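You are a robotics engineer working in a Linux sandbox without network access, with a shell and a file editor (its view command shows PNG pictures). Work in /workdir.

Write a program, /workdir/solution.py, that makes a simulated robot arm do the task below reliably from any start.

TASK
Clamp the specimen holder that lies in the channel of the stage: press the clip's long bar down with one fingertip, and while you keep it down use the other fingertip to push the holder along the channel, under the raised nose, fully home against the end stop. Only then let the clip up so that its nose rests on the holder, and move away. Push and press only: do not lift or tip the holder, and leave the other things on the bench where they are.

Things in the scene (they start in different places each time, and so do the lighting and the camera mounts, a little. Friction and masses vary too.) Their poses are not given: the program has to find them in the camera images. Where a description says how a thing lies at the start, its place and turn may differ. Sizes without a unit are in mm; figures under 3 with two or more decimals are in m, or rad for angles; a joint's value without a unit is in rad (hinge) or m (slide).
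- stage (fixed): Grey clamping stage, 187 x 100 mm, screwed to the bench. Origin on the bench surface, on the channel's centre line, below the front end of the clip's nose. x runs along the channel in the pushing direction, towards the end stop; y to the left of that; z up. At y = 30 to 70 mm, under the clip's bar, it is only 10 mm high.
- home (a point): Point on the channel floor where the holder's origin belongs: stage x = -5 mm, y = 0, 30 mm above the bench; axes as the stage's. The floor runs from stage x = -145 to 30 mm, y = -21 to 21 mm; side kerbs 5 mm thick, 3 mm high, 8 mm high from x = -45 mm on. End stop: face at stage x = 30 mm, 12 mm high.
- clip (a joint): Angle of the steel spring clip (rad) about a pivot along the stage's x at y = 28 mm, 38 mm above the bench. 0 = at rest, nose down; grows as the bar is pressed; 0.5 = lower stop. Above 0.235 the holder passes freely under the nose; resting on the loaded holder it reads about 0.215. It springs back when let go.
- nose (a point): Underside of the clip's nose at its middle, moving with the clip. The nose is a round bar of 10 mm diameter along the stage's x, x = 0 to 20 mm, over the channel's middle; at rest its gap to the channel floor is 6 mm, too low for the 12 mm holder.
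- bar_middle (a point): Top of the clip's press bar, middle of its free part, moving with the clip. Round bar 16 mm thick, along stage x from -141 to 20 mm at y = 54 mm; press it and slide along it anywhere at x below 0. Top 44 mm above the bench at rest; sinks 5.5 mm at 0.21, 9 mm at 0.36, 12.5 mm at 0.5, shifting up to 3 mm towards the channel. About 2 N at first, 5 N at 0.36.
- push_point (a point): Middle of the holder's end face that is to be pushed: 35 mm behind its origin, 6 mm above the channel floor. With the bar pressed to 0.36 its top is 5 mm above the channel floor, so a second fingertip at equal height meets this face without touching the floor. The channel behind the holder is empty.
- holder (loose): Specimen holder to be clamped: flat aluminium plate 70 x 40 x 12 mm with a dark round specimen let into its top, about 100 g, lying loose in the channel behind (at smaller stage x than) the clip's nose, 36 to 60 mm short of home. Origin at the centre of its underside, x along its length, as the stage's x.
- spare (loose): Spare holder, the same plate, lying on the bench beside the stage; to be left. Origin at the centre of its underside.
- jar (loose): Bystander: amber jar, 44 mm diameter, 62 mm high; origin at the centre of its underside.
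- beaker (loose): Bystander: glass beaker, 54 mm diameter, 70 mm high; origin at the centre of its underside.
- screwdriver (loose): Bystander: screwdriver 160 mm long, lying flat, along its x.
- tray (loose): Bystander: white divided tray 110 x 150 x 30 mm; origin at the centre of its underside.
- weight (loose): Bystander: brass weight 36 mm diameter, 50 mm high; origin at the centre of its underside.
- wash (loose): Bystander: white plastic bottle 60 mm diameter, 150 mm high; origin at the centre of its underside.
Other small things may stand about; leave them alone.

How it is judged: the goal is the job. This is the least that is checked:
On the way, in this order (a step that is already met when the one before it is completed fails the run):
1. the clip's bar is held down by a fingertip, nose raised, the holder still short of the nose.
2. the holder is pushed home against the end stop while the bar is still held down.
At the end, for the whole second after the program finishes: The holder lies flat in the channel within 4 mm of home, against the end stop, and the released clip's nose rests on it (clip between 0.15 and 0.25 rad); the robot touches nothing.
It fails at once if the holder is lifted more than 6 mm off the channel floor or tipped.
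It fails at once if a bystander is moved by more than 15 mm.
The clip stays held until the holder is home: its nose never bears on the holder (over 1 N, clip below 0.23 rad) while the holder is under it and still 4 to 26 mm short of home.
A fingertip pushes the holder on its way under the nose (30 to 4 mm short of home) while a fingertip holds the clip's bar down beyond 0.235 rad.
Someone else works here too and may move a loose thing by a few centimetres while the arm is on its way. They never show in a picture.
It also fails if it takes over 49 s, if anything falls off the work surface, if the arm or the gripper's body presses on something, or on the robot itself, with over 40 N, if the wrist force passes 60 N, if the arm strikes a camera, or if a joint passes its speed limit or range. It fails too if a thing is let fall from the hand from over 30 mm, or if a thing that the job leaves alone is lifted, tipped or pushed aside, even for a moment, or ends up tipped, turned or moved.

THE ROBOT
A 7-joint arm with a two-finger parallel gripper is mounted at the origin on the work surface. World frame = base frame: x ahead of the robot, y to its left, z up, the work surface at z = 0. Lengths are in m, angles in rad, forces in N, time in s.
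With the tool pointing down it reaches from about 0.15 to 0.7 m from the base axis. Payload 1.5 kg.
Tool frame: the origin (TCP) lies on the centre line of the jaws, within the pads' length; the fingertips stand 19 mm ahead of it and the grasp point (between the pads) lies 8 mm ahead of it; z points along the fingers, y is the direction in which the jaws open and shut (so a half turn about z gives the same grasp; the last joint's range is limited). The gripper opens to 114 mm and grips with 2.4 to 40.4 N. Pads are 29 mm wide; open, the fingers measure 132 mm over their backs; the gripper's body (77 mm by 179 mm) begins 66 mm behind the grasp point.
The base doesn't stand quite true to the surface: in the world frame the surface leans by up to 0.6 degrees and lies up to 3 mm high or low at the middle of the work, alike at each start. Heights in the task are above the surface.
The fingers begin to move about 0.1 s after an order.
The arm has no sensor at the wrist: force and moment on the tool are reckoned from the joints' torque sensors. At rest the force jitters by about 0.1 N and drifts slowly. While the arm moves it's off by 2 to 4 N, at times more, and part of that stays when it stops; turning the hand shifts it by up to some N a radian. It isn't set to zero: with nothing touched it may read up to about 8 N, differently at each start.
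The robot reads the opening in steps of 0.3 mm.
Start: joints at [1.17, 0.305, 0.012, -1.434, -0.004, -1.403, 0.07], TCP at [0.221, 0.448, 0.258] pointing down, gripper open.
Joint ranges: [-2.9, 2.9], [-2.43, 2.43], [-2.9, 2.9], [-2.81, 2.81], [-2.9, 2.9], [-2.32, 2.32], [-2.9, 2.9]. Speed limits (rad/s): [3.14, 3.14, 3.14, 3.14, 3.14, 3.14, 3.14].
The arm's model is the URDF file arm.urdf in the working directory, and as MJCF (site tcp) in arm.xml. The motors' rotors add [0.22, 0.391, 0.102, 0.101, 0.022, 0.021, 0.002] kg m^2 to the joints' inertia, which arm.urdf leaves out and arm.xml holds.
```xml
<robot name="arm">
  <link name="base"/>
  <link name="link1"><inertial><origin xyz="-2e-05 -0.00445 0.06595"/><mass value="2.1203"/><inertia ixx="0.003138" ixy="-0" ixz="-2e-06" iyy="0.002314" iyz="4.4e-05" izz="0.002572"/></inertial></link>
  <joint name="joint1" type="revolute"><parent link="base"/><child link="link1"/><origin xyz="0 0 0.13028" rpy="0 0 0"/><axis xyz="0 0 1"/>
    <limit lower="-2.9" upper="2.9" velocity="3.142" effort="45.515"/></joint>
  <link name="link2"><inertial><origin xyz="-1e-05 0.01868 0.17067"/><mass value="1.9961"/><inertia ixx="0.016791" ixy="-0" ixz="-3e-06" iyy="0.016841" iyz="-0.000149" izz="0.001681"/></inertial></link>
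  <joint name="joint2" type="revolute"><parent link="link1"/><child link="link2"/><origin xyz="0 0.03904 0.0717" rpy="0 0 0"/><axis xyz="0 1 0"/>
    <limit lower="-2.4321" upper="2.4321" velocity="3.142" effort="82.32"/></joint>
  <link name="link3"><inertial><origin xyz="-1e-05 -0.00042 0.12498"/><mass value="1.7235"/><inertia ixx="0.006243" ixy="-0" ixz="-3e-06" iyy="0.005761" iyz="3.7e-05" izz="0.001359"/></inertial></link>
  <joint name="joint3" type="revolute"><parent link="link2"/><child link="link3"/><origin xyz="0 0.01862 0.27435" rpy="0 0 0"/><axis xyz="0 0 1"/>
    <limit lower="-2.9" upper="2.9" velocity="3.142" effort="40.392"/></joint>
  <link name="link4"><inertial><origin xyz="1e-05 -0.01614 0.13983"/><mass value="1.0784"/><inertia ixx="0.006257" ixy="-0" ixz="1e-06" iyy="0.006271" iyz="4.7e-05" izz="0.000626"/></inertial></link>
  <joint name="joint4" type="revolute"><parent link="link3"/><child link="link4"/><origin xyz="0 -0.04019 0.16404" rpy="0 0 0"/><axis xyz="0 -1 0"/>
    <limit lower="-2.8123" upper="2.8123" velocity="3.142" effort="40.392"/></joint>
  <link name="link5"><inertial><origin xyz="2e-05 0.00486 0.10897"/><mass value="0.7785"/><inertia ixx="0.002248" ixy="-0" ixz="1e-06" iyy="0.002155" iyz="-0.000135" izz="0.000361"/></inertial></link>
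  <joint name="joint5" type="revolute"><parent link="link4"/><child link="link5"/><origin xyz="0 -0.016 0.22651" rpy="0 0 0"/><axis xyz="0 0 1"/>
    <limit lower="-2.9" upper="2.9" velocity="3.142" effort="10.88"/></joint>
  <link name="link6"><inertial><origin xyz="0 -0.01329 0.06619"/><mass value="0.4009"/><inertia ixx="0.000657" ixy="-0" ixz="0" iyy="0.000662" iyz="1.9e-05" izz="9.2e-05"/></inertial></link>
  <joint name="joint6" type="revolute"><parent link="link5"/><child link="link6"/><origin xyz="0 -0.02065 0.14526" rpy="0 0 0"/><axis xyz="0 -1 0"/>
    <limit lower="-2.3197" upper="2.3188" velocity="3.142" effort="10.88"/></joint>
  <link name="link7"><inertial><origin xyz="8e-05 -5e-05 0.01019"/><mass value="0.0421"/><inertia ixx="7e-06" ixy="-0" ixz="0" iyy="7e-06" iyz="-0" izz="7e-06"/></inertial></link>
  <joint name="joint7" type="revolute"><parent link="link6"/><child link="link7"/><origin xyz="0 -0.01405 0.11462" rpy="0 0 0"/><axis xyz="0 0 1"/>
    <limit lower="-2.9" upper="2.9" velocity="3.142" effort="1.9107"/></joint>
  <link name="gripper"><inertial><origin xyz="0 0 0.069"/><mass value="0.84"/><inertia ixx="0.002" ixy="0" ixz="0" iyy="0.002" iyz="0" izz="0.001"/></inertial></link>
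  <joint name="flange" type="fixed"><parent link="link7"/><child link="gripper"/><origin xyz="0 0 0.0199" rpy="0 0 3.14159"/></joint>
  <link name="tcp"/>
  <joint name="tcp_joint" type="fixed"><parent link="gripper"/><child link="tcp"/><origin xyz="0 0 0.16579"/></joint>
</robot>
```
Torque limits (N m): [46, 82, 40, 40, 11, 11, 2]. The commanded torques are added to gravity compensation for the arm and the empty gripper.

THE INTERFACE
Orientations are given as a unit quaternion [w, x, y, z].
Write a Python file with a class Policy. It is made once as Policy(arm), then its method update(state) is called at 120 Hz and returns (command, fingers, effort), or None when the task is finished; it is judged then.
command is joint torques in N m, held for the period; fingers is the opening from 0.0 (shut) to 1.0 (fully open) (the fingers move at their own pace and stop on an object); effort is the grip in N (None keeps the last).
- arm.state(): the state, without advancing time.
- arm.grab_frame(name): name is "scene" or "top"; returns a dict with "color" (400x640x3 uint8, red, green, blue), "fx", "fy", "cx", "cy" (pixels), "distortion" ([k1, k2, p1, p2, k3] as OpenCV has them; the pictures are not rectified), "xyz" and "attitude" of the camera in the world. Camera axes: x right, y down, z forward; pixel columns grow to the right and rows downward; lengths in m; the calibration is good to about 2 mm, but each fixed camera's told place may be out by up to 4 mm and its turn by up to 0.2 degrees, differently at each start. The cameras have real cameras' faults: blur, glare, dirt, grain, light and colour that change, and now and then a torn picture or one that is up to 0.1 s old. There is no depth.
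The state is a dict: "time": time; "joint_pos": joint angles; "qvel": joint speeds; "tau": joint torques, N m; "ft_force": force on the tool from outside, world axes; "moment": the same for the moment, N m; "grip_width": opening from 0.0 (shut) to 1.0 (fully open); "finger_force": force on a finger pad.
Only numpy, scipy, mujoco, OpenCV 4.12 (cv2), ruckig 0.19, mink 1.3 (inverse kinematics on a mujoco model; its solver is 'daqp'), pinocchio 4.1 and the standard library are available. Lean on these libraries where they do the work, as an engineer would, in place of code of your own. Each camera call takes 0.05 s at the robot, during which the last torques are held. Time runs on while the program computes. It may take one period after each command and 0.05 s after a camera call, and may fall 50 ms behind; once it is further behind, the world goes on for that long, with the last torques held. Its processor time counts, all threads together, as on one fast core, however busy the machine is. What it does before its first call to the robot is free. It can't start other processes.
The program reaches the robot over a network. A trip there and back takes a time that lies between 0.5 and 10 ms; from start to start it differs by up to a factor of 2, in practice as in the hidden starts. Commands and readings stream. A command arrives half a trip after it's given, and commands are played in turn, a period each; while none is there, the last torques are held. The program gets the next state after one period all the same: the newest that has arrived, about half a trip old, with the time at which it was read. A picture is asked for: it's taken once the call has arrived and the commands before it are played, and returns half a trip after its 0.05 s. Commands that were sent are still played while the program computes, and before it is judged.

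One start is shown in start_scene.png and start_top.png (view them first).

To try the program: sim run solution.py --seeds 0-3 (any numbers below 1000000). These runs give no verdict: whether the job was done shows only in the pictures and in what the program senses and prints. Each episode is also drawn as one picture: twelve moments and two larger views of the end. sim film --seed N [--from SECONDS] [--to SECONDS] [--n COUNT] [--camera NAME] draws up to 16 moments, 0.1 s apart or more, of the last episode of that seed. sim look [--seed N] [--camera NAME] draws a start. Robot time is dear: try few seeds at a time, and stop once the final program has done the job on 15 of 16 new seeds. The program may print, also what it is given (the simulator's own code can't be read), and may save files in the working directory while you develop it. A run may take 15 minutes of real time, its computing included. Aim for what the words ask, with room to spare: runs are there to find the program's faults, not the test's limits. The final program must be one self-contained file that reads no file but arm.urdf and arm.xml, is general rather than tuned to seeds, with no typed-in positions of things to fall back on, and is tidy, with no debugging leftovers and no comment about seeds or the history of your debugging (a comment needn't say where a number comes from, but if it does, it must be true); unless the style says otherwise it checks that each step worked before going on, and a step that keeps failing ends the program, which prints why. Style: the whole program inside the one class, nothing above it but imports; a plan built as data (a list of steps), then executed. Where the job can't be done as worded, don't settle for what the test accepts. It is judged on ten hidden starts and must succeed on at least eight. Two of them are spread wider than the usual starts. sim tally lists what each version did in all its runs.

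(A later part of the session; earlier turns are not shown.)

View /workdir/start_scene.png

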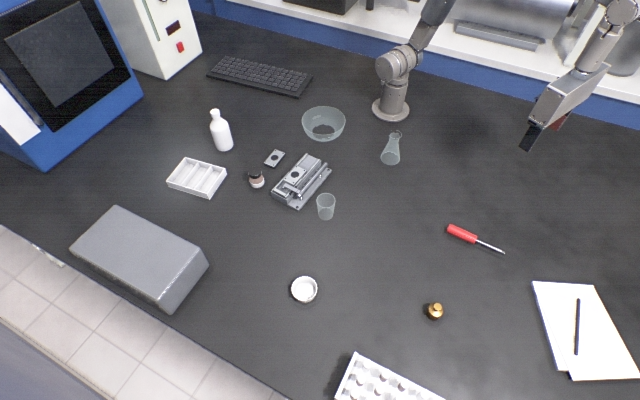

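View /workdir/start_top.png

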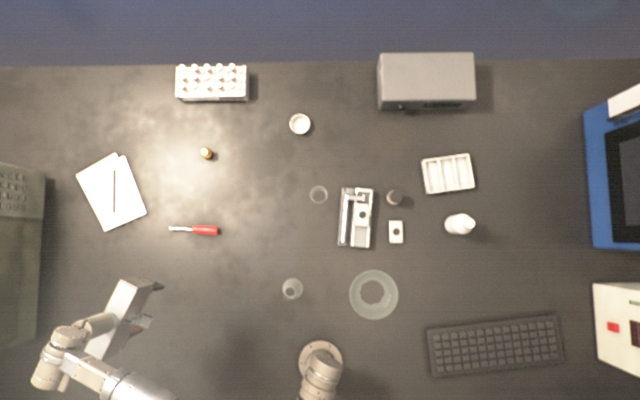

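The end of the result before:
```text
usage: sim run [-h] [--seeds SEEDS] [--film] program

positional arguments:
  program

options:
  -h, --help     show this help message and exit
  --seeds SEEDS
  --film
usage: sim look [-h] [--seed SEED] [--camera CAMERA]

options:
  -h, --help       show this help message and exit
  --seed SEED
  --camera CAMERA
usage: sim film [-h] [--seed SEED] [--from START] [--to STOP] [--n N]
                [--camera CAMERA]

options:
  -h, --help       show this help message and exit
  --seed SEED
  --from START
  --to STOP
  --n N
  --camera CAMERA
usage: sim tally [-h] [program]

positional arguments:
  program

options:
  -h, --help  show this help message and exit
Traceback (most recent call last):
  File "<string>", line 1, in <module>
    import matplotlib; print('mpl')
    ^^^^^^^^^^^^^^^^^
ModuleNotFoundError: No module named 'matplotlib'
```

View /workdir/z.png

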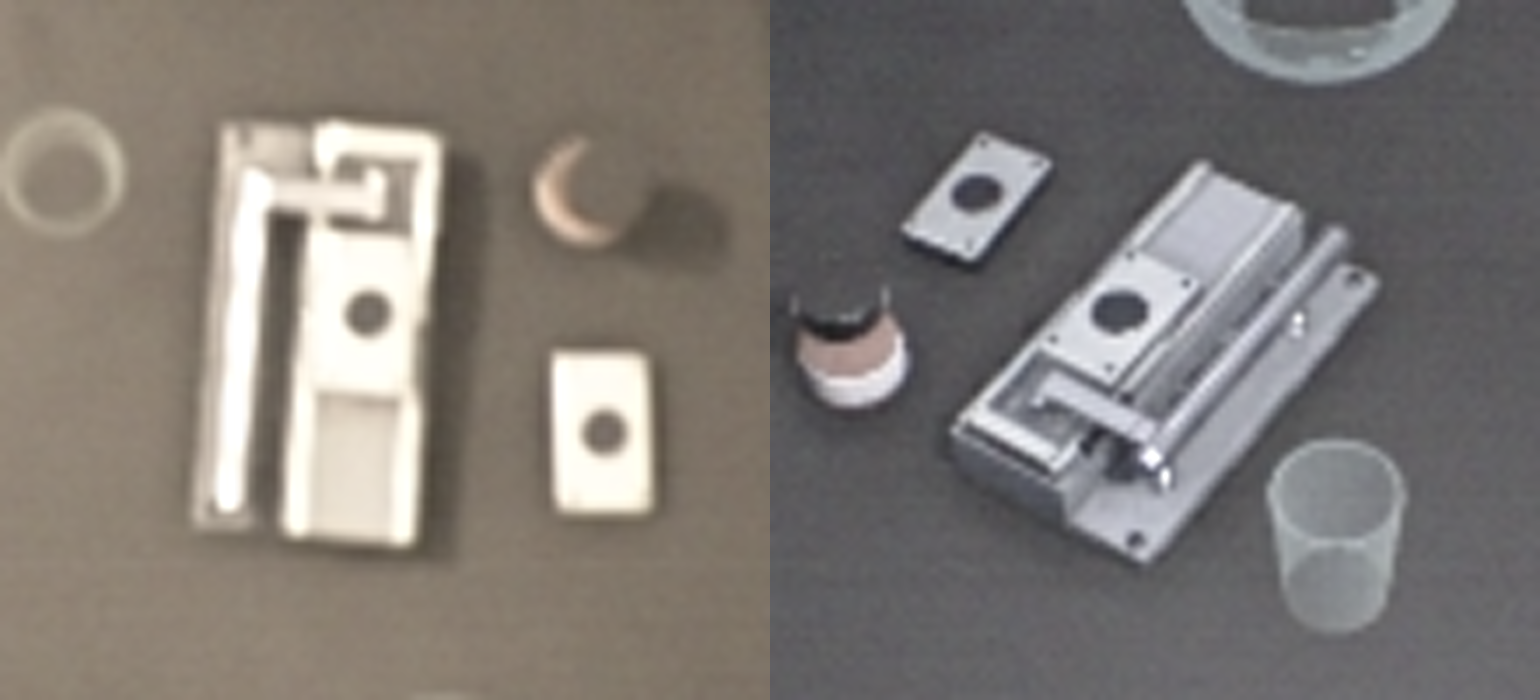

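```bash
cd /workdir; mkdir -p data; cat > cap.py <<'E'
import numpy as np, pickle, time, mujoco
class Policy:
    def __init__(s, arm):
        s.arm=arm; s.fr=[]; s.n=0; s.q0=None
    def update(s, st):
        if s.q0 is None:
            s.q0=np.array(st['joint_pos']); print({k:v for k,v in st.items()})
        s.n+=1
        if s.n%6==0:
            name=['top','scene'][len(s.fr)%2]
            f=s.arm.grab_frame(name); f['name']=name; f['t']=st['time']; s.fr.append(f)
            if len(s.fr)==6:
                fn='data/cap_%d.pkl'%time.time_ns()
                pickle.dump(s.fr,open(fn,'wb')); print(fn, [{k:v for k,v in f.items() if k!='color'} for f in s.fr[:2]])
                return None
        return (np.array([60,80,30,40,6,6,1])*(s.q0-st['joint_pos'])-np.array([3,4,1,2,.2,.2,.02])*st['qvel']),1.0,None
E
time sim run cap.py --seeds 0-3; ls data pics; sim look --seed 5
```

```text
seed 0: ran (1.9 s)
  peaks (forces smoothed over 0.04 s; joint_speed as a share of its limit): {'wrist_N': 1.24, 'joint_speed': 0.04}
  printed:
    {'time': 0.0, 'joint_pos': array([ 1.17180649e+00,  3.09185045e-01,  1.44529055e-02, -1.43863785e+00,
            6.20063891e-04, -1.40008204e+00,  6.92566207e-02]), 'qvel': array([-1.35267012e-03, -5.65438445e-04, -1.11985912e-03, -6.38198414e-05,
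            6.37644938e-04,  2.07744894e-03,  2.08519703e-04]), 'tau': array([ 7.17390830e-01, -1.75802887e+01, -1.90142429e-01,  8.66257691e+00,
            1.26765687e-02, -9.13706526e-01, -1.26847116e-01]), 'ft_force': array([ 2.20809867,  2.43474919, -3.96279345]), 'moment': array([ 0.28688711, -0.52500623, -0.16422554]), 'finger_force': 0.0, 'grip_width': 0.9993697478991598}
    data/cap_1799221081018057449.pkl [{'fx': 390.29, 'fy': 389.74, 'cx': 325.39, 'cy': 200.27, 'distortion': array([-0.05142,  0.05872, -0.00047,  0.00085, -0.01933]), 'xyz': array([ 0.37135086, -0.03000926,  1.27201964]), 'attitude': array([ 0.03869071, -0.70394263,  0.70806288, -0.04018418]), 'name': 'top', 't': 0.0417}, {'fx': 361.84166666666664, 'fy': 361.3666666666667, 'cx': 319.43333333333334, 'cy': 198.23333333333332, 'distortion': array([-0.05131,  0.06301, -0.00028,  0.00131, -0.0217 ]), 'xyz': array([1.06221598, 0.26151278, 0.91290186]), 'attitude': array([-0.16440849,  0.50097484,  0.80802822, -0.2628392 ]), 'name': 'scene', 't': 0.1417}]
seed 1: ran (1.9 s)
  peaks (forces smoothed over 0.04 s; joint_speed as a share of its limit): {'wrist_N': 1.24, 'joint_speed': 0.04}
  printed:
    {'time': 0.0, 'joint_pos': array([ 1.17182769e+00,  3.09204466e-01,  1.44233526e-02, -1.43865894e+00,
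            6.26050120e-04, -1.40002599e+00,  6.92147349e-02]), 'qvel': array([-1.15618462e-03, -6.64356323e-05,  1.44367581e-03,  1.09857873e-03,
            8.06309413e-04,  1.05753581e-03,  5.93470606e-04]), 'tau': array([  1.0276661 , -15.32579988,   0.42544535,   9.57725991,
            -0.26002593,   0.61107316,  -0.1634238 ]), 'ft_force': array([-0.13726676, -3.61106404, -1.05666393]), 'moment': array([-0.1552641 ,  0.05382362, -0.19248537]), 'finger_force': 0.0, 'grip_width': 0.9993697478991598}
    data/cap_1799221080974073727.pkl [{'fx': 390.29, 'fy': 389.74, 'cx': 325.39, 'cy': 200.27, 'distortion': array([-0.05142,  0.05872, -0.00047,  0.00085, -0.01933]), 'xyz': array([ 0.35613954, -0.02019322,  1.29454796]), 'attitude': array([ 0.04281461, -0.69864277,  0.7129462 , -0.04210577]), 'name': 'top', 't': 0.0417}, {'fx': 361.84166666666664, 'fy': 361.3666666666667, 'cx': 319.43333333333334, 'cy': 198.23333333333332, 'distortion': array([-0.05131,  0.06301, -0.00028,  0.00131, -0.0217 ]), 'xyz': array([1.0644328 , 0.2395173 , 0.87645762]), 'attitude': array([-0.17291498,  0.51892082,  0.79491906, -0.26253624]), 'name': 'scene', 't': 0.1417}]
seed 2: ran (1.9 s)
  peaks (forces smoothed over 0.04 s; joint_speed as a share of its limit): {'wrist_N': 1.24, 'joint_speed': 0.04}
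  printed:
    {'time': 0.0, 'joint_pos': array([ 1.17185621e+00,  3.09205191e-01,  1.44369819e-02, -1.43863982e+00,
            6.02994695e-04, -1.40000899e+00,  6.92288575e-02]), 'qvel': array([ 0.00082859,  0.00046967,  0.00079817, -0.00104339,  0.00064044,
            0.00037194,  0.00017812]), 'tau': array([  0.11256016, -17.12815293,  -0.72973029,   9.67724049,
            -0.77215278,  -0.04357213,  -0.03144304]), 'ft_force': array([-0.18126887, -0.31547474, -3.74405162]), 'moment': array([ 0.16413705,  0.24293408, -0.03084373]), 'finger_force': 0.0, 'grip_width': 0.9993697478991598}
    data/cap_1799221080774808745.pkl [{'fx': 390.29, 'fy': 389.74, 'cx': 325.39, 'cy': 200.27, 'distortion': array([-0.05142,  0.05872, -0.00047,  0.00085, -0.01933]), 'xyz': array([ 0.365791  , -0.00228166,  1.2977006 ]), 'attitude': array([-0.03213926,  0.71155227, -0.70016375,  0.04930666]), 'name': 'top', 't': 0.0417}, {'fx': 361.84166666666664, 'fy': 361.3666666666667, 'cx': 319.43333333333334, 'cy': 198.23333333333332, 'distortion': array([-0.05131,  0.06301, -0.00028,  0.00131, -0.0217 ]), 'xyz': array([1.08226154, 0.26605907, 0.9008127 ]), 'attitude': array([-0.15998752,  0.50369889,  0.80375752, -0.27324946]), 'name': 'scene', 't': 0.1417}]
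seed 3: ran (1.9 s)
  peaks (forces smoothed over 0.04 s; joint_speed as a share of its limit): {'wrist_N': 1.24, 'joint_speed': 0.04}
  printed:
    {'time': 0.0, 'joint_pos': array([ 1.17183566e+00,  3.09201379e-01,  1.44158163e-02, -1.43864223e+00,
            6.54571114e-04, -1.40003716e+00,  6.92355397e-02]), 'qvel': array([ 1.27216242e-04,  7.34855156e-04, -2.72226597e-04, -7.30543367e-04,
           -1.05371976e-05, -7.79932045e-04,  2.90092899e-06]), 'tau': array([ 6.69069188e-01, -1.46109365e+01, -1.29633173e-01,  7.17025598e+00,
           -5.54896492e-02, -3.47556348e-01,  1.20859795e-02]), 'ft_force': array([1.5413966 , 0.84948734, 1.81528969]), 'moment': array([ 0.11029029, -0.14831218, -0.0341269 ]), 'finger_force': 0.0, 'grip_width': 0.9993697478991598}
    data/cap_1799221080840688802.pkl [{'fx': 390.29, 'fy': 389.74, 'cx': 325.39, 'cy': 200.27, 'distortion': array([-0.05142,  0.05872, -0.00047,  0.00085, -0.01933]), 'xyz': array([ 0.37904247, -0.01920452,  1.29913667]), 'attitude': array([-0.03436682,  0.71449105, -0.69824962,  0.02772972]), 'name': 'top', 't': 0.0417}, {'fx': 361.84166666666664, 'fy': 361.3666666666667, 'cx': 319.43333333333334, 'cy': 198.23333333333332, 'distortion': array([-0.05131,  0.06301, -0.00028,  0.00131, -0.0217 ]), 'xyz': array([1.08082571, 0.25016657, 0.90193039]), 'attitude': array([-0.16377812,  0.50754334,  0.80257984, -0.26728652]), 'name': 'scene', 't': 0.1417}]
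seed 0 drawn, picture: /workdir/pics/film_4_0.png
seed 1 drawn, picture: /workdir/pics/film_4_1.png
seed 2 drawn, picture: /workdir/pics/film_4_2.png
seed 3 drawn, picture: /workdir/pics/film_4_3.png
4 run
data:
cap_1799221080774808745.pkl
cap_1799221080840688802.pkl
cap_1799221080974073727.pkl
cap_1799221081018057449.pkl

pics:
film_4_0.png
film_4_1.png
film_4_2.png
film_4_3.png
picture: /workdir/pics/look_1.png

real	0m8.270s
user	0m0.022s
sys	0m0.011s
```

```bash
cd /workdir; sed -i "s/; print({k:v for k,v in st.items()})//; s/print(fn, .*/print(fn)/" cap.py; sim run cap.py --seeds 4-15 | grep -E "data/"|wc -l; cat > mont.py <<'E'
import pickle,glob,cv2,numpy as np
fs=sorted(glob.glob('data/cap*.pkl'))
for k,n in enumerate(['top','scene']):
    ims=[pickle.load(open(f,'rb'))[k]['color'][:,:,::-1] for f in fs]
    ims=[cv2.resize(i,(512,320),interpolation=cv2.INTER_AREA) for i in ims]
    cv2.imwrite(n+'.png',np.vstack([np.hstack(ims[i:i+4]) for i in range(0,16,4)]))
E
python mont.py
```

View /workdir/top.png

View /workdir/scene.png

View /workdir/pics/film_4_0.png

```text
12
```

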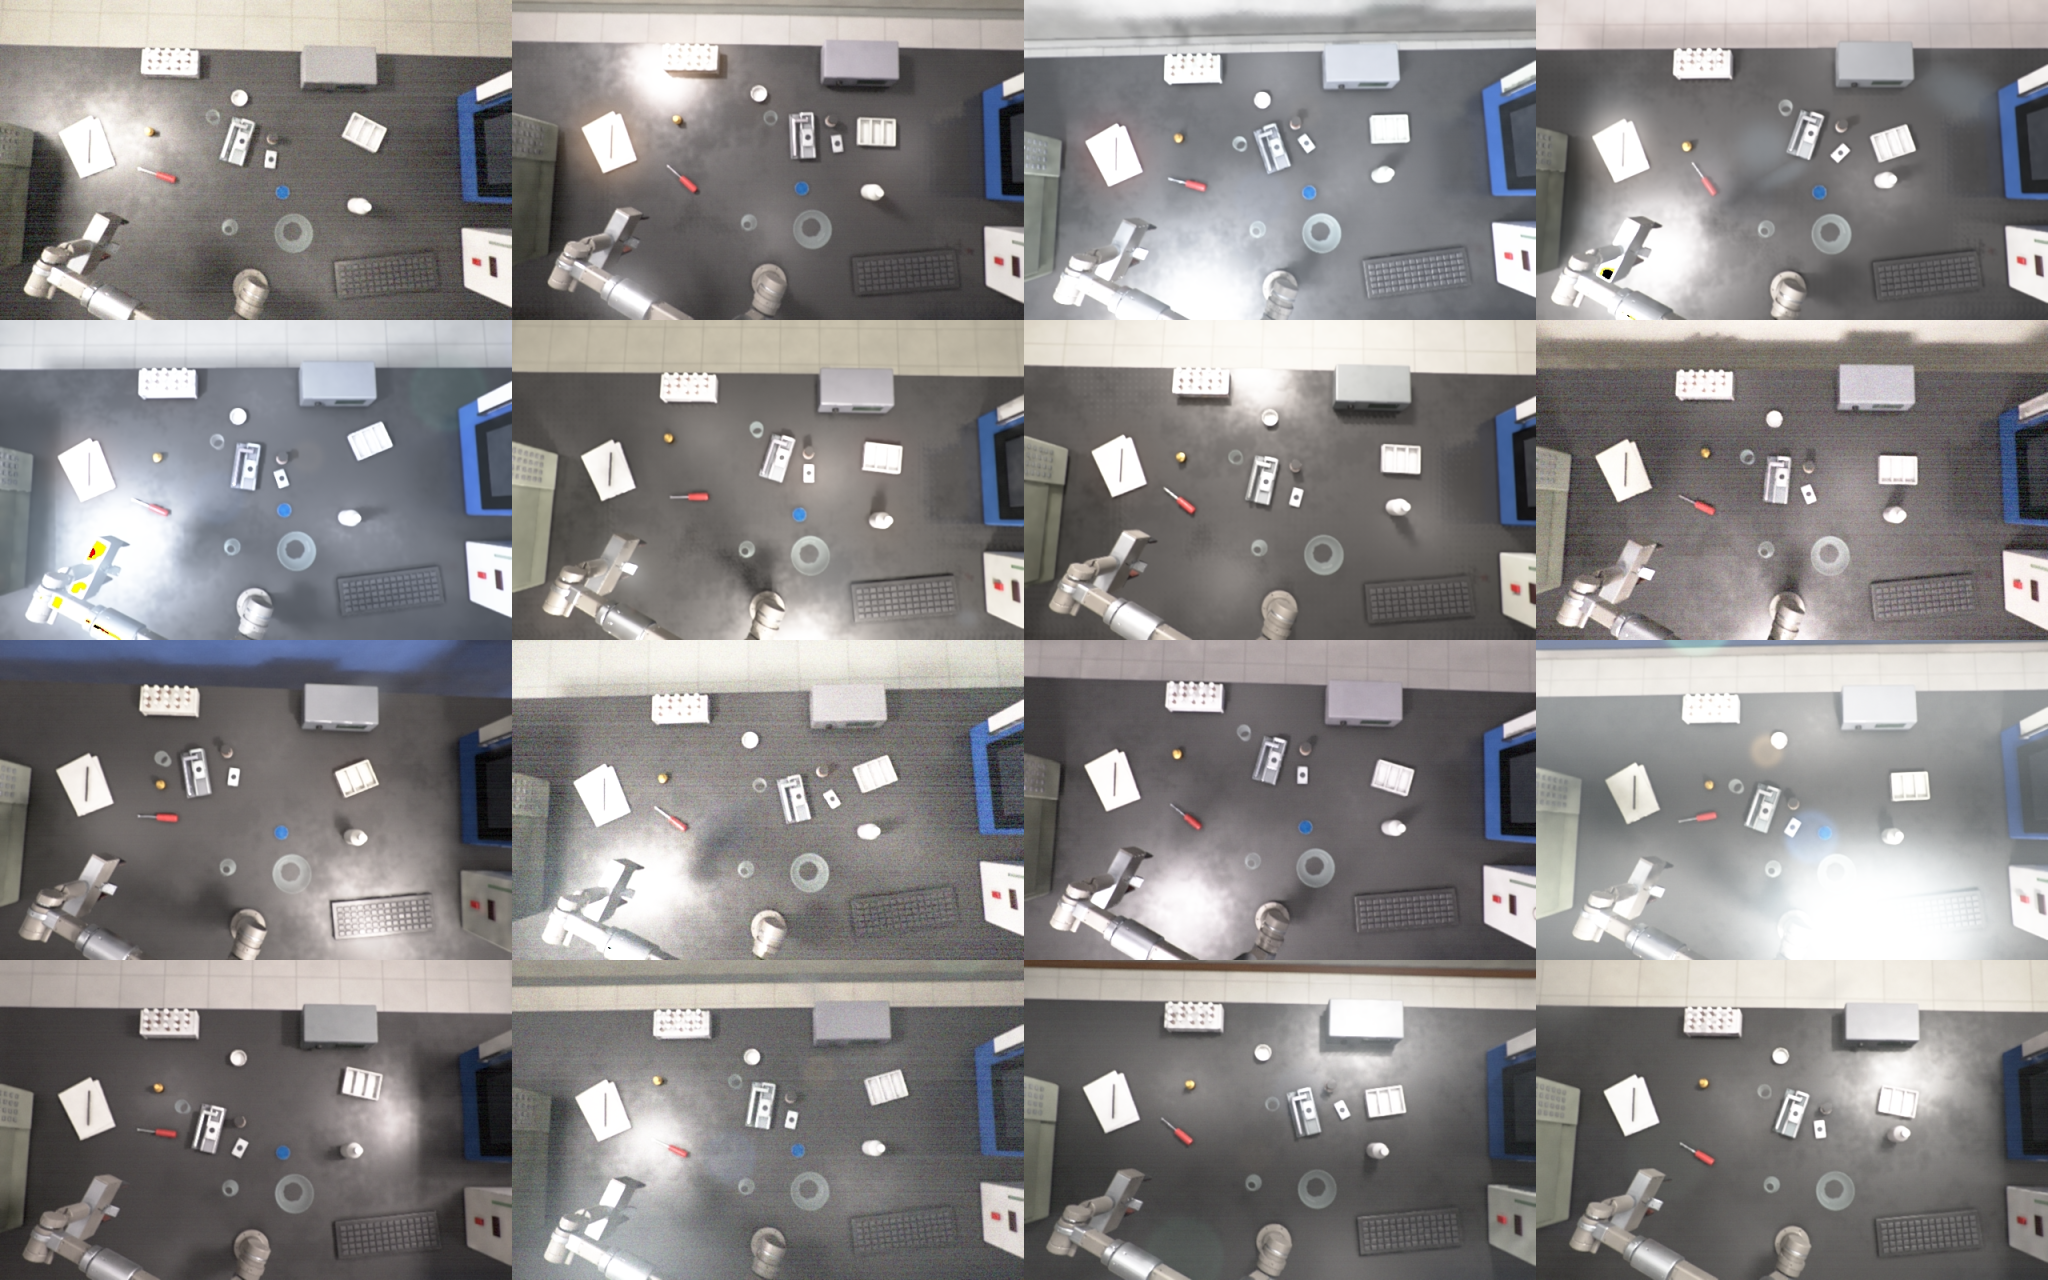

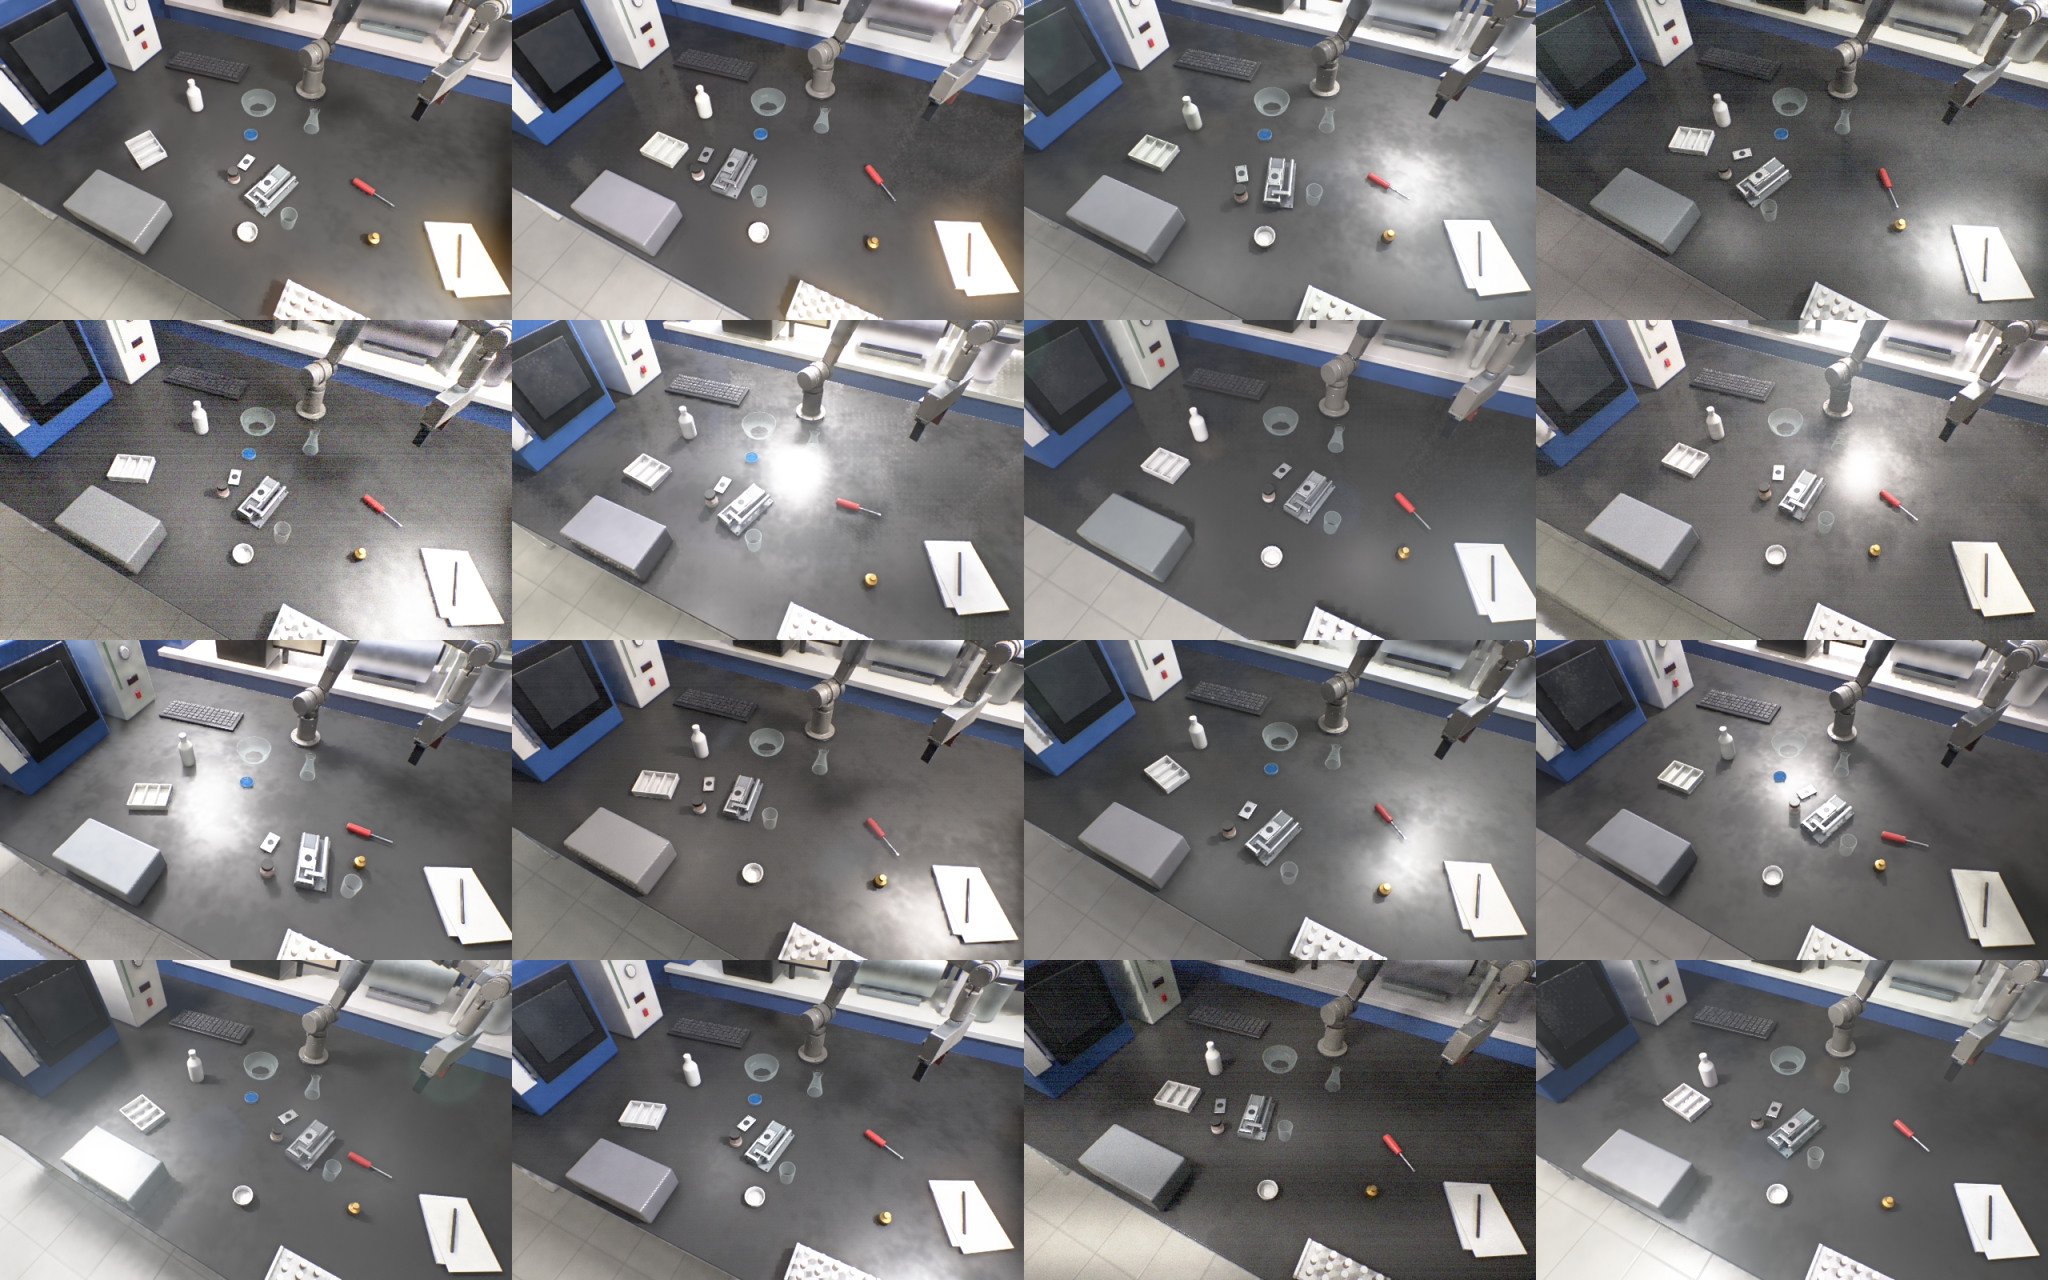

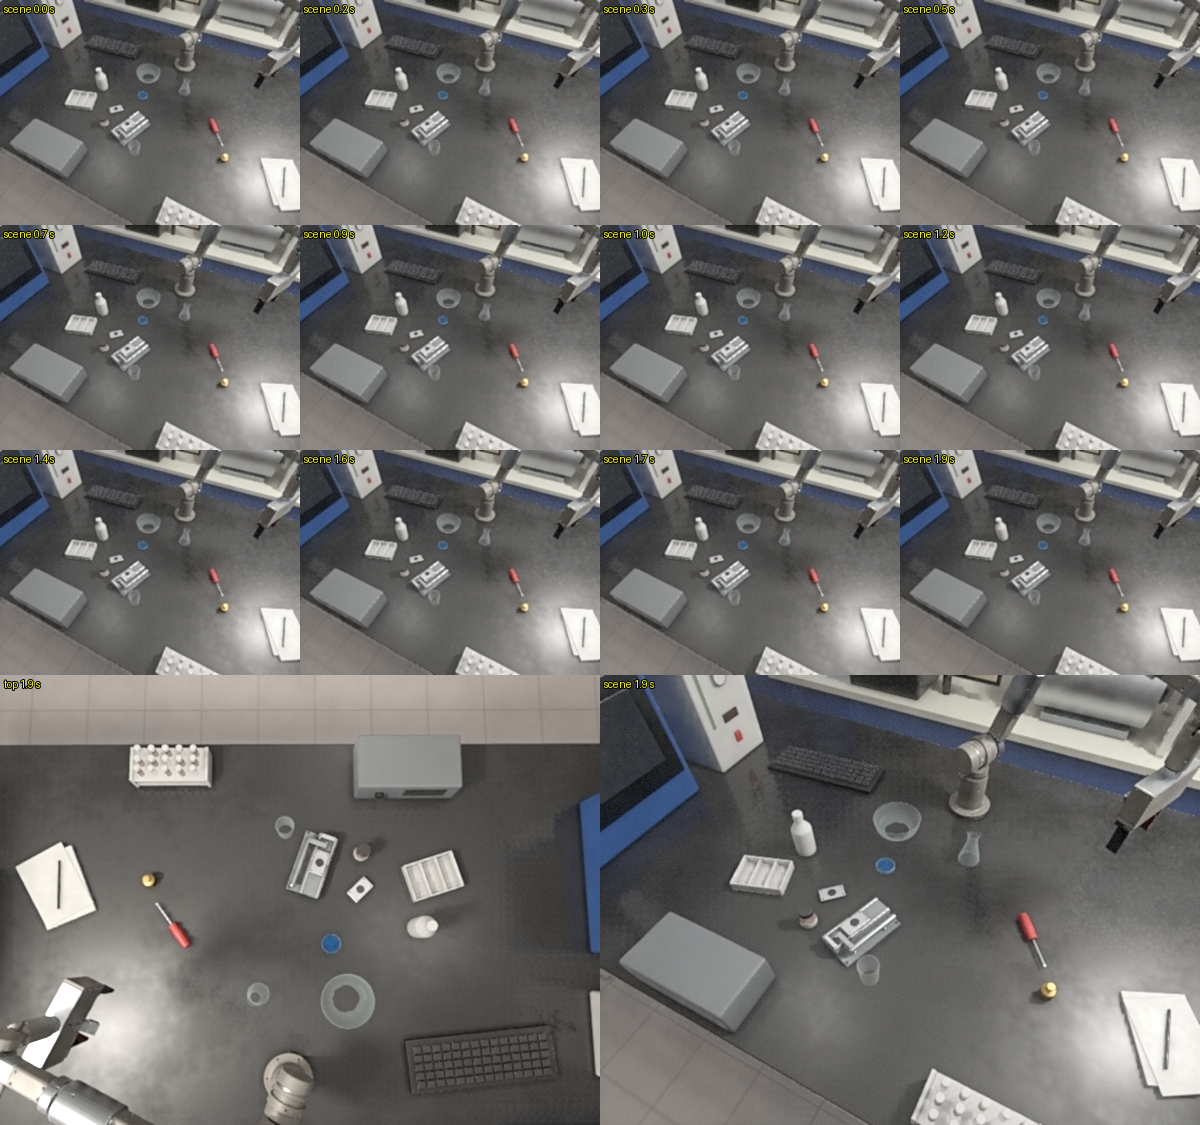

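```bash
cd /workdir; cat > v0.py <<'E'
import pickle,glob,cv2,numpy as np,time
from scipy.spatial.transform import Rotation as Ro
def proj(f,P):
    R=Ro.from_quat(np.roll(f['attitude'],-1)).as_matrix()
    c=(P-f['xyz'])@R; x=c[...,0]/c[...,2]; y=c[...,1]/c[...,2]
    k1,k2,p1,p2,k3=f['distortion']; r=x*x+y*y; d=1+r*(k1+r*(k2+r*k3))
    return np.stack([f['fx']*(x*d+2*p1*x*y+p2*(r+2*x*x))+f['cx'],f['fy']*(y*d+p1*(r+2*y*y)+2*p2*x*y)+f['cy']],-1).astype(np.float32)
def ortho(f,img,pose,xs,ys,z):
    X,Y=np.meshgrid(xs,ys); c,s=np.cos(pose[2]),np.sin(pose[2])
    P=np.stack([pose[0]+c*X-s*Y,pose[1]+s*X+c*Y,np.full_like(X,z)],-1)
    return cv2.remap(img,proj(f,P),None,cv2.INTER_CUBIC)
def load(fn):
    fr=pickle.load(open(fn,'rb'))
    return {n:([f for f in fr if f['name']==n][0],np.median([f['color'].mean(2) for f in fr if f['name']==n],0).astype(np.float32)) for n in('top','scene')}
def tmpl(yaw,res=.003,n=45):
    g=(np.arange(2*n+1)-n)*res; X,Y=np.meshgrid(g,g); c,s=np.cos(yaw),np.sin(yaw)
    x=(c*X+s*Y)*1e3-51; y=(-s*X+c*Y)*1e3+20
    T=np.zeros_like(x)
    for x0,x1,y0,y1,v in[(-145,42,-30,70,.5),(-145,42,-30,30,.8),(-145,0,31,45,.1),(-141,20,46,62,1),(-5,30,-21,21,.4)]:
        T[(x>x0)&(x<x1)&(y>y0)&(y<y1)]=v
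    return cv2.GaussianBlur(T.astype(np.float32),(0,0),1)
if __name__=='__main__':
  out=[];out2=[];poses=[]
  for fn in sorted(glob.glob('data/cap*.pkl')):
    d=load(fn); f,im=d['top']
    xs=np.arange(.15,.8,.003); ys=np.arange(-.45,.45,.003)
    O=ortho(f,im,(0,0,0),xs,ys,.03); hp=lambda a:cv2.GaussianBlur(a,(0,0),1)-cv2.GaussianBlur(a,(0,0),6)
    O=hp(O); best=[]
    for yaw in np.radians(np.arange(-60,60,2)):
        r=cv2.matchTemplate(O,hp(tmpl(yaw)),cv2.TM_CCOEFF_NORMED); _,m,_,l=cv2.minMaxLoc(r); best.append((m,yaw,xs[l[0]+45],ys[l[1]+45]))
    m,yaw,x,y=max(best); c,s=np.cos(yaw),np.sin(yaw); pose=(x+c*.051+s*.02,y+s*.051-c*.02,yaw); print(round(m,2),np.round(pose,3)); poses.append(pose)
    for o,(f,im) in((out,d['top']),(out2,d['scene'])):
        v=ortho(f,im,pose,np.arange(-.18,.07,.0005),np.arange(.1,-.06,-.0005),.03); o.append(cv2.normalize(v,None,0,255,cv2.NORM_MINMAX))
  for n,o in(('top',out),('scene',out2)): cv2.imwrite(n+'.png',np.vstack([np.hstack(o[i:i+4]) for i in range(0,16,4)]))
  np.save('poses.npy',poses)
E
python v0.py; python -c "
import mujoco,numpy as np
m=mujoco.MjModel.from_xml_path('arm.xml');d=mujoco.MjData(m)
for q in ([1.17, 0.305, 0.012, -1.434, -0.004, -1.403, 0.07],[1.1718,.3092,.01444,-1.43864,.0006,-1.40,.0692]):
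  d.qpos[:]=q;mujoco.mj_forward(m,d);print(d.site_xpos,d.site_xmat.reshape(3,3).round(4))
M=np.zeros((7,7));mujoco.mj_fullM(m,M,d.qM) if hasattr(d,'qM') else mujoco.mj_fullM(m,d,M);print(M.round(3),mujoco.__version__)"
```

View /workdir/top.png

View /workdir/scene.png

```text
0.79 [ 0.641  0.033 -0.279]
0.8 [ 0.652 -0.144  0.035]
0.75 [0.619 0.03  0.314]
0.72 [ 0.662 -0.105 -0.349]
0.77 [ 0.609  0.006 -0.14 ]
0.68 [ 0.654 -0.068 -0.314]
0.75 [ 0.556  0.054 -0.209]
0.7 [ 0.568  0.021 -0.07 ]
0.76 [0.669 0.222 0.209]
0.82 [ 0.576 -0.12   0.209]
0.65 [ 0.702 -0.002 -0.244]
0.71 [ 0.522  0.094 -0.314]
0.81 [ 0.522  0.148 -0.244]
0.77 [ 0.62  -0.002 -0.175]
0.79 [ 0.579 -0.118  0.244]
0.69 [ 0.57  -0.02  -0.314]
[[0.22133835 0.44826138 0.25740567]] [[ 4.428e-01  8.966e-01  2.000e-04]
 [ 8.966e-01 -4.428e-01 -5.000e-04]
 [-4.000e-04  4.000e-04 -1.000e+00]]
[[0.21808674 0.44924397 0.25339552]] [[ 0.439   0.8985 -0.007 ]
 [ 0.8985 -0.439  -0.0039]
 [-0.0065 -0.0045 -1.    ]]
[ WARN:0@2.245] global loadsave.cpp:1063 imwrite_ Unsupported depth image for selected encoder is fallbacked to CV_8U.
Traceback (most recent call last):
  File "<string>", line 6, in <module>
    M=np.zeros((7,7));mujoco.mj_fullM(m,M,d.qM) if hasattr(d,'qM') else mujoco.mj_fullM(m,d,M);print(M.round(3),mujoco.__version__)
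                      ~~~~~~~~~~~~~~~^^^^^^^^^^
TypeError: mj_fullM(): incompatible function arguments. The following argument types are supported:
    1. (m: mujoco._structs.MjModel, d: mujoco._structs.MjData, dst: typing.Annotated[numpy.typing.NDArray[numpy.float64], "[m, n]", "flags.writeable", "flags.c_contiguous"]) -> None

Invoked with: <mujoco._structs.MjModel object at 0x7f75b37bb5f0>, array([[0., 0., 0., 0., 0., 0., 0.],
       [0., 0., 0., 0., 0., 0., 0.],
       [0., 0., 0., 0., 0., 0., 0.],
       [0., 0., 0., 0., 0., 0., 0.],
       [0., 0., 0., 0., 0., 0., 0.],
       [0., 0., 0., 0., 0., 0., 0.],
       [0., 0., 0., 0., 0., 0., 0.]]), array([ 8.48741220e-01,  1.64492802e+00, -5.41849285e-02,  4.57926352e-01,
        8.10307224e-02,  4.41335096e-01,  4.60958925e-01,  9.00330085e-03,
       -3.27429875e-01,  7.69977301e-03,  6.25529005e-02, -1.61813925e-02,
        8.57369897e-02,  1.77038984e-02,  9.92703740e-02,  6.13743319e-02,
       -1.19549386e-03,  5.26885056e-02,  1.75563304e-02,  3.20639014e-02,
        6.84450240e-03,  3.23700037e-03, -2.33030546e-07,  1.71599142e-04,
       -9.45629620e-07, -9.59880533e-04,  4.48437548e-06, -1.00528161e-03])
```

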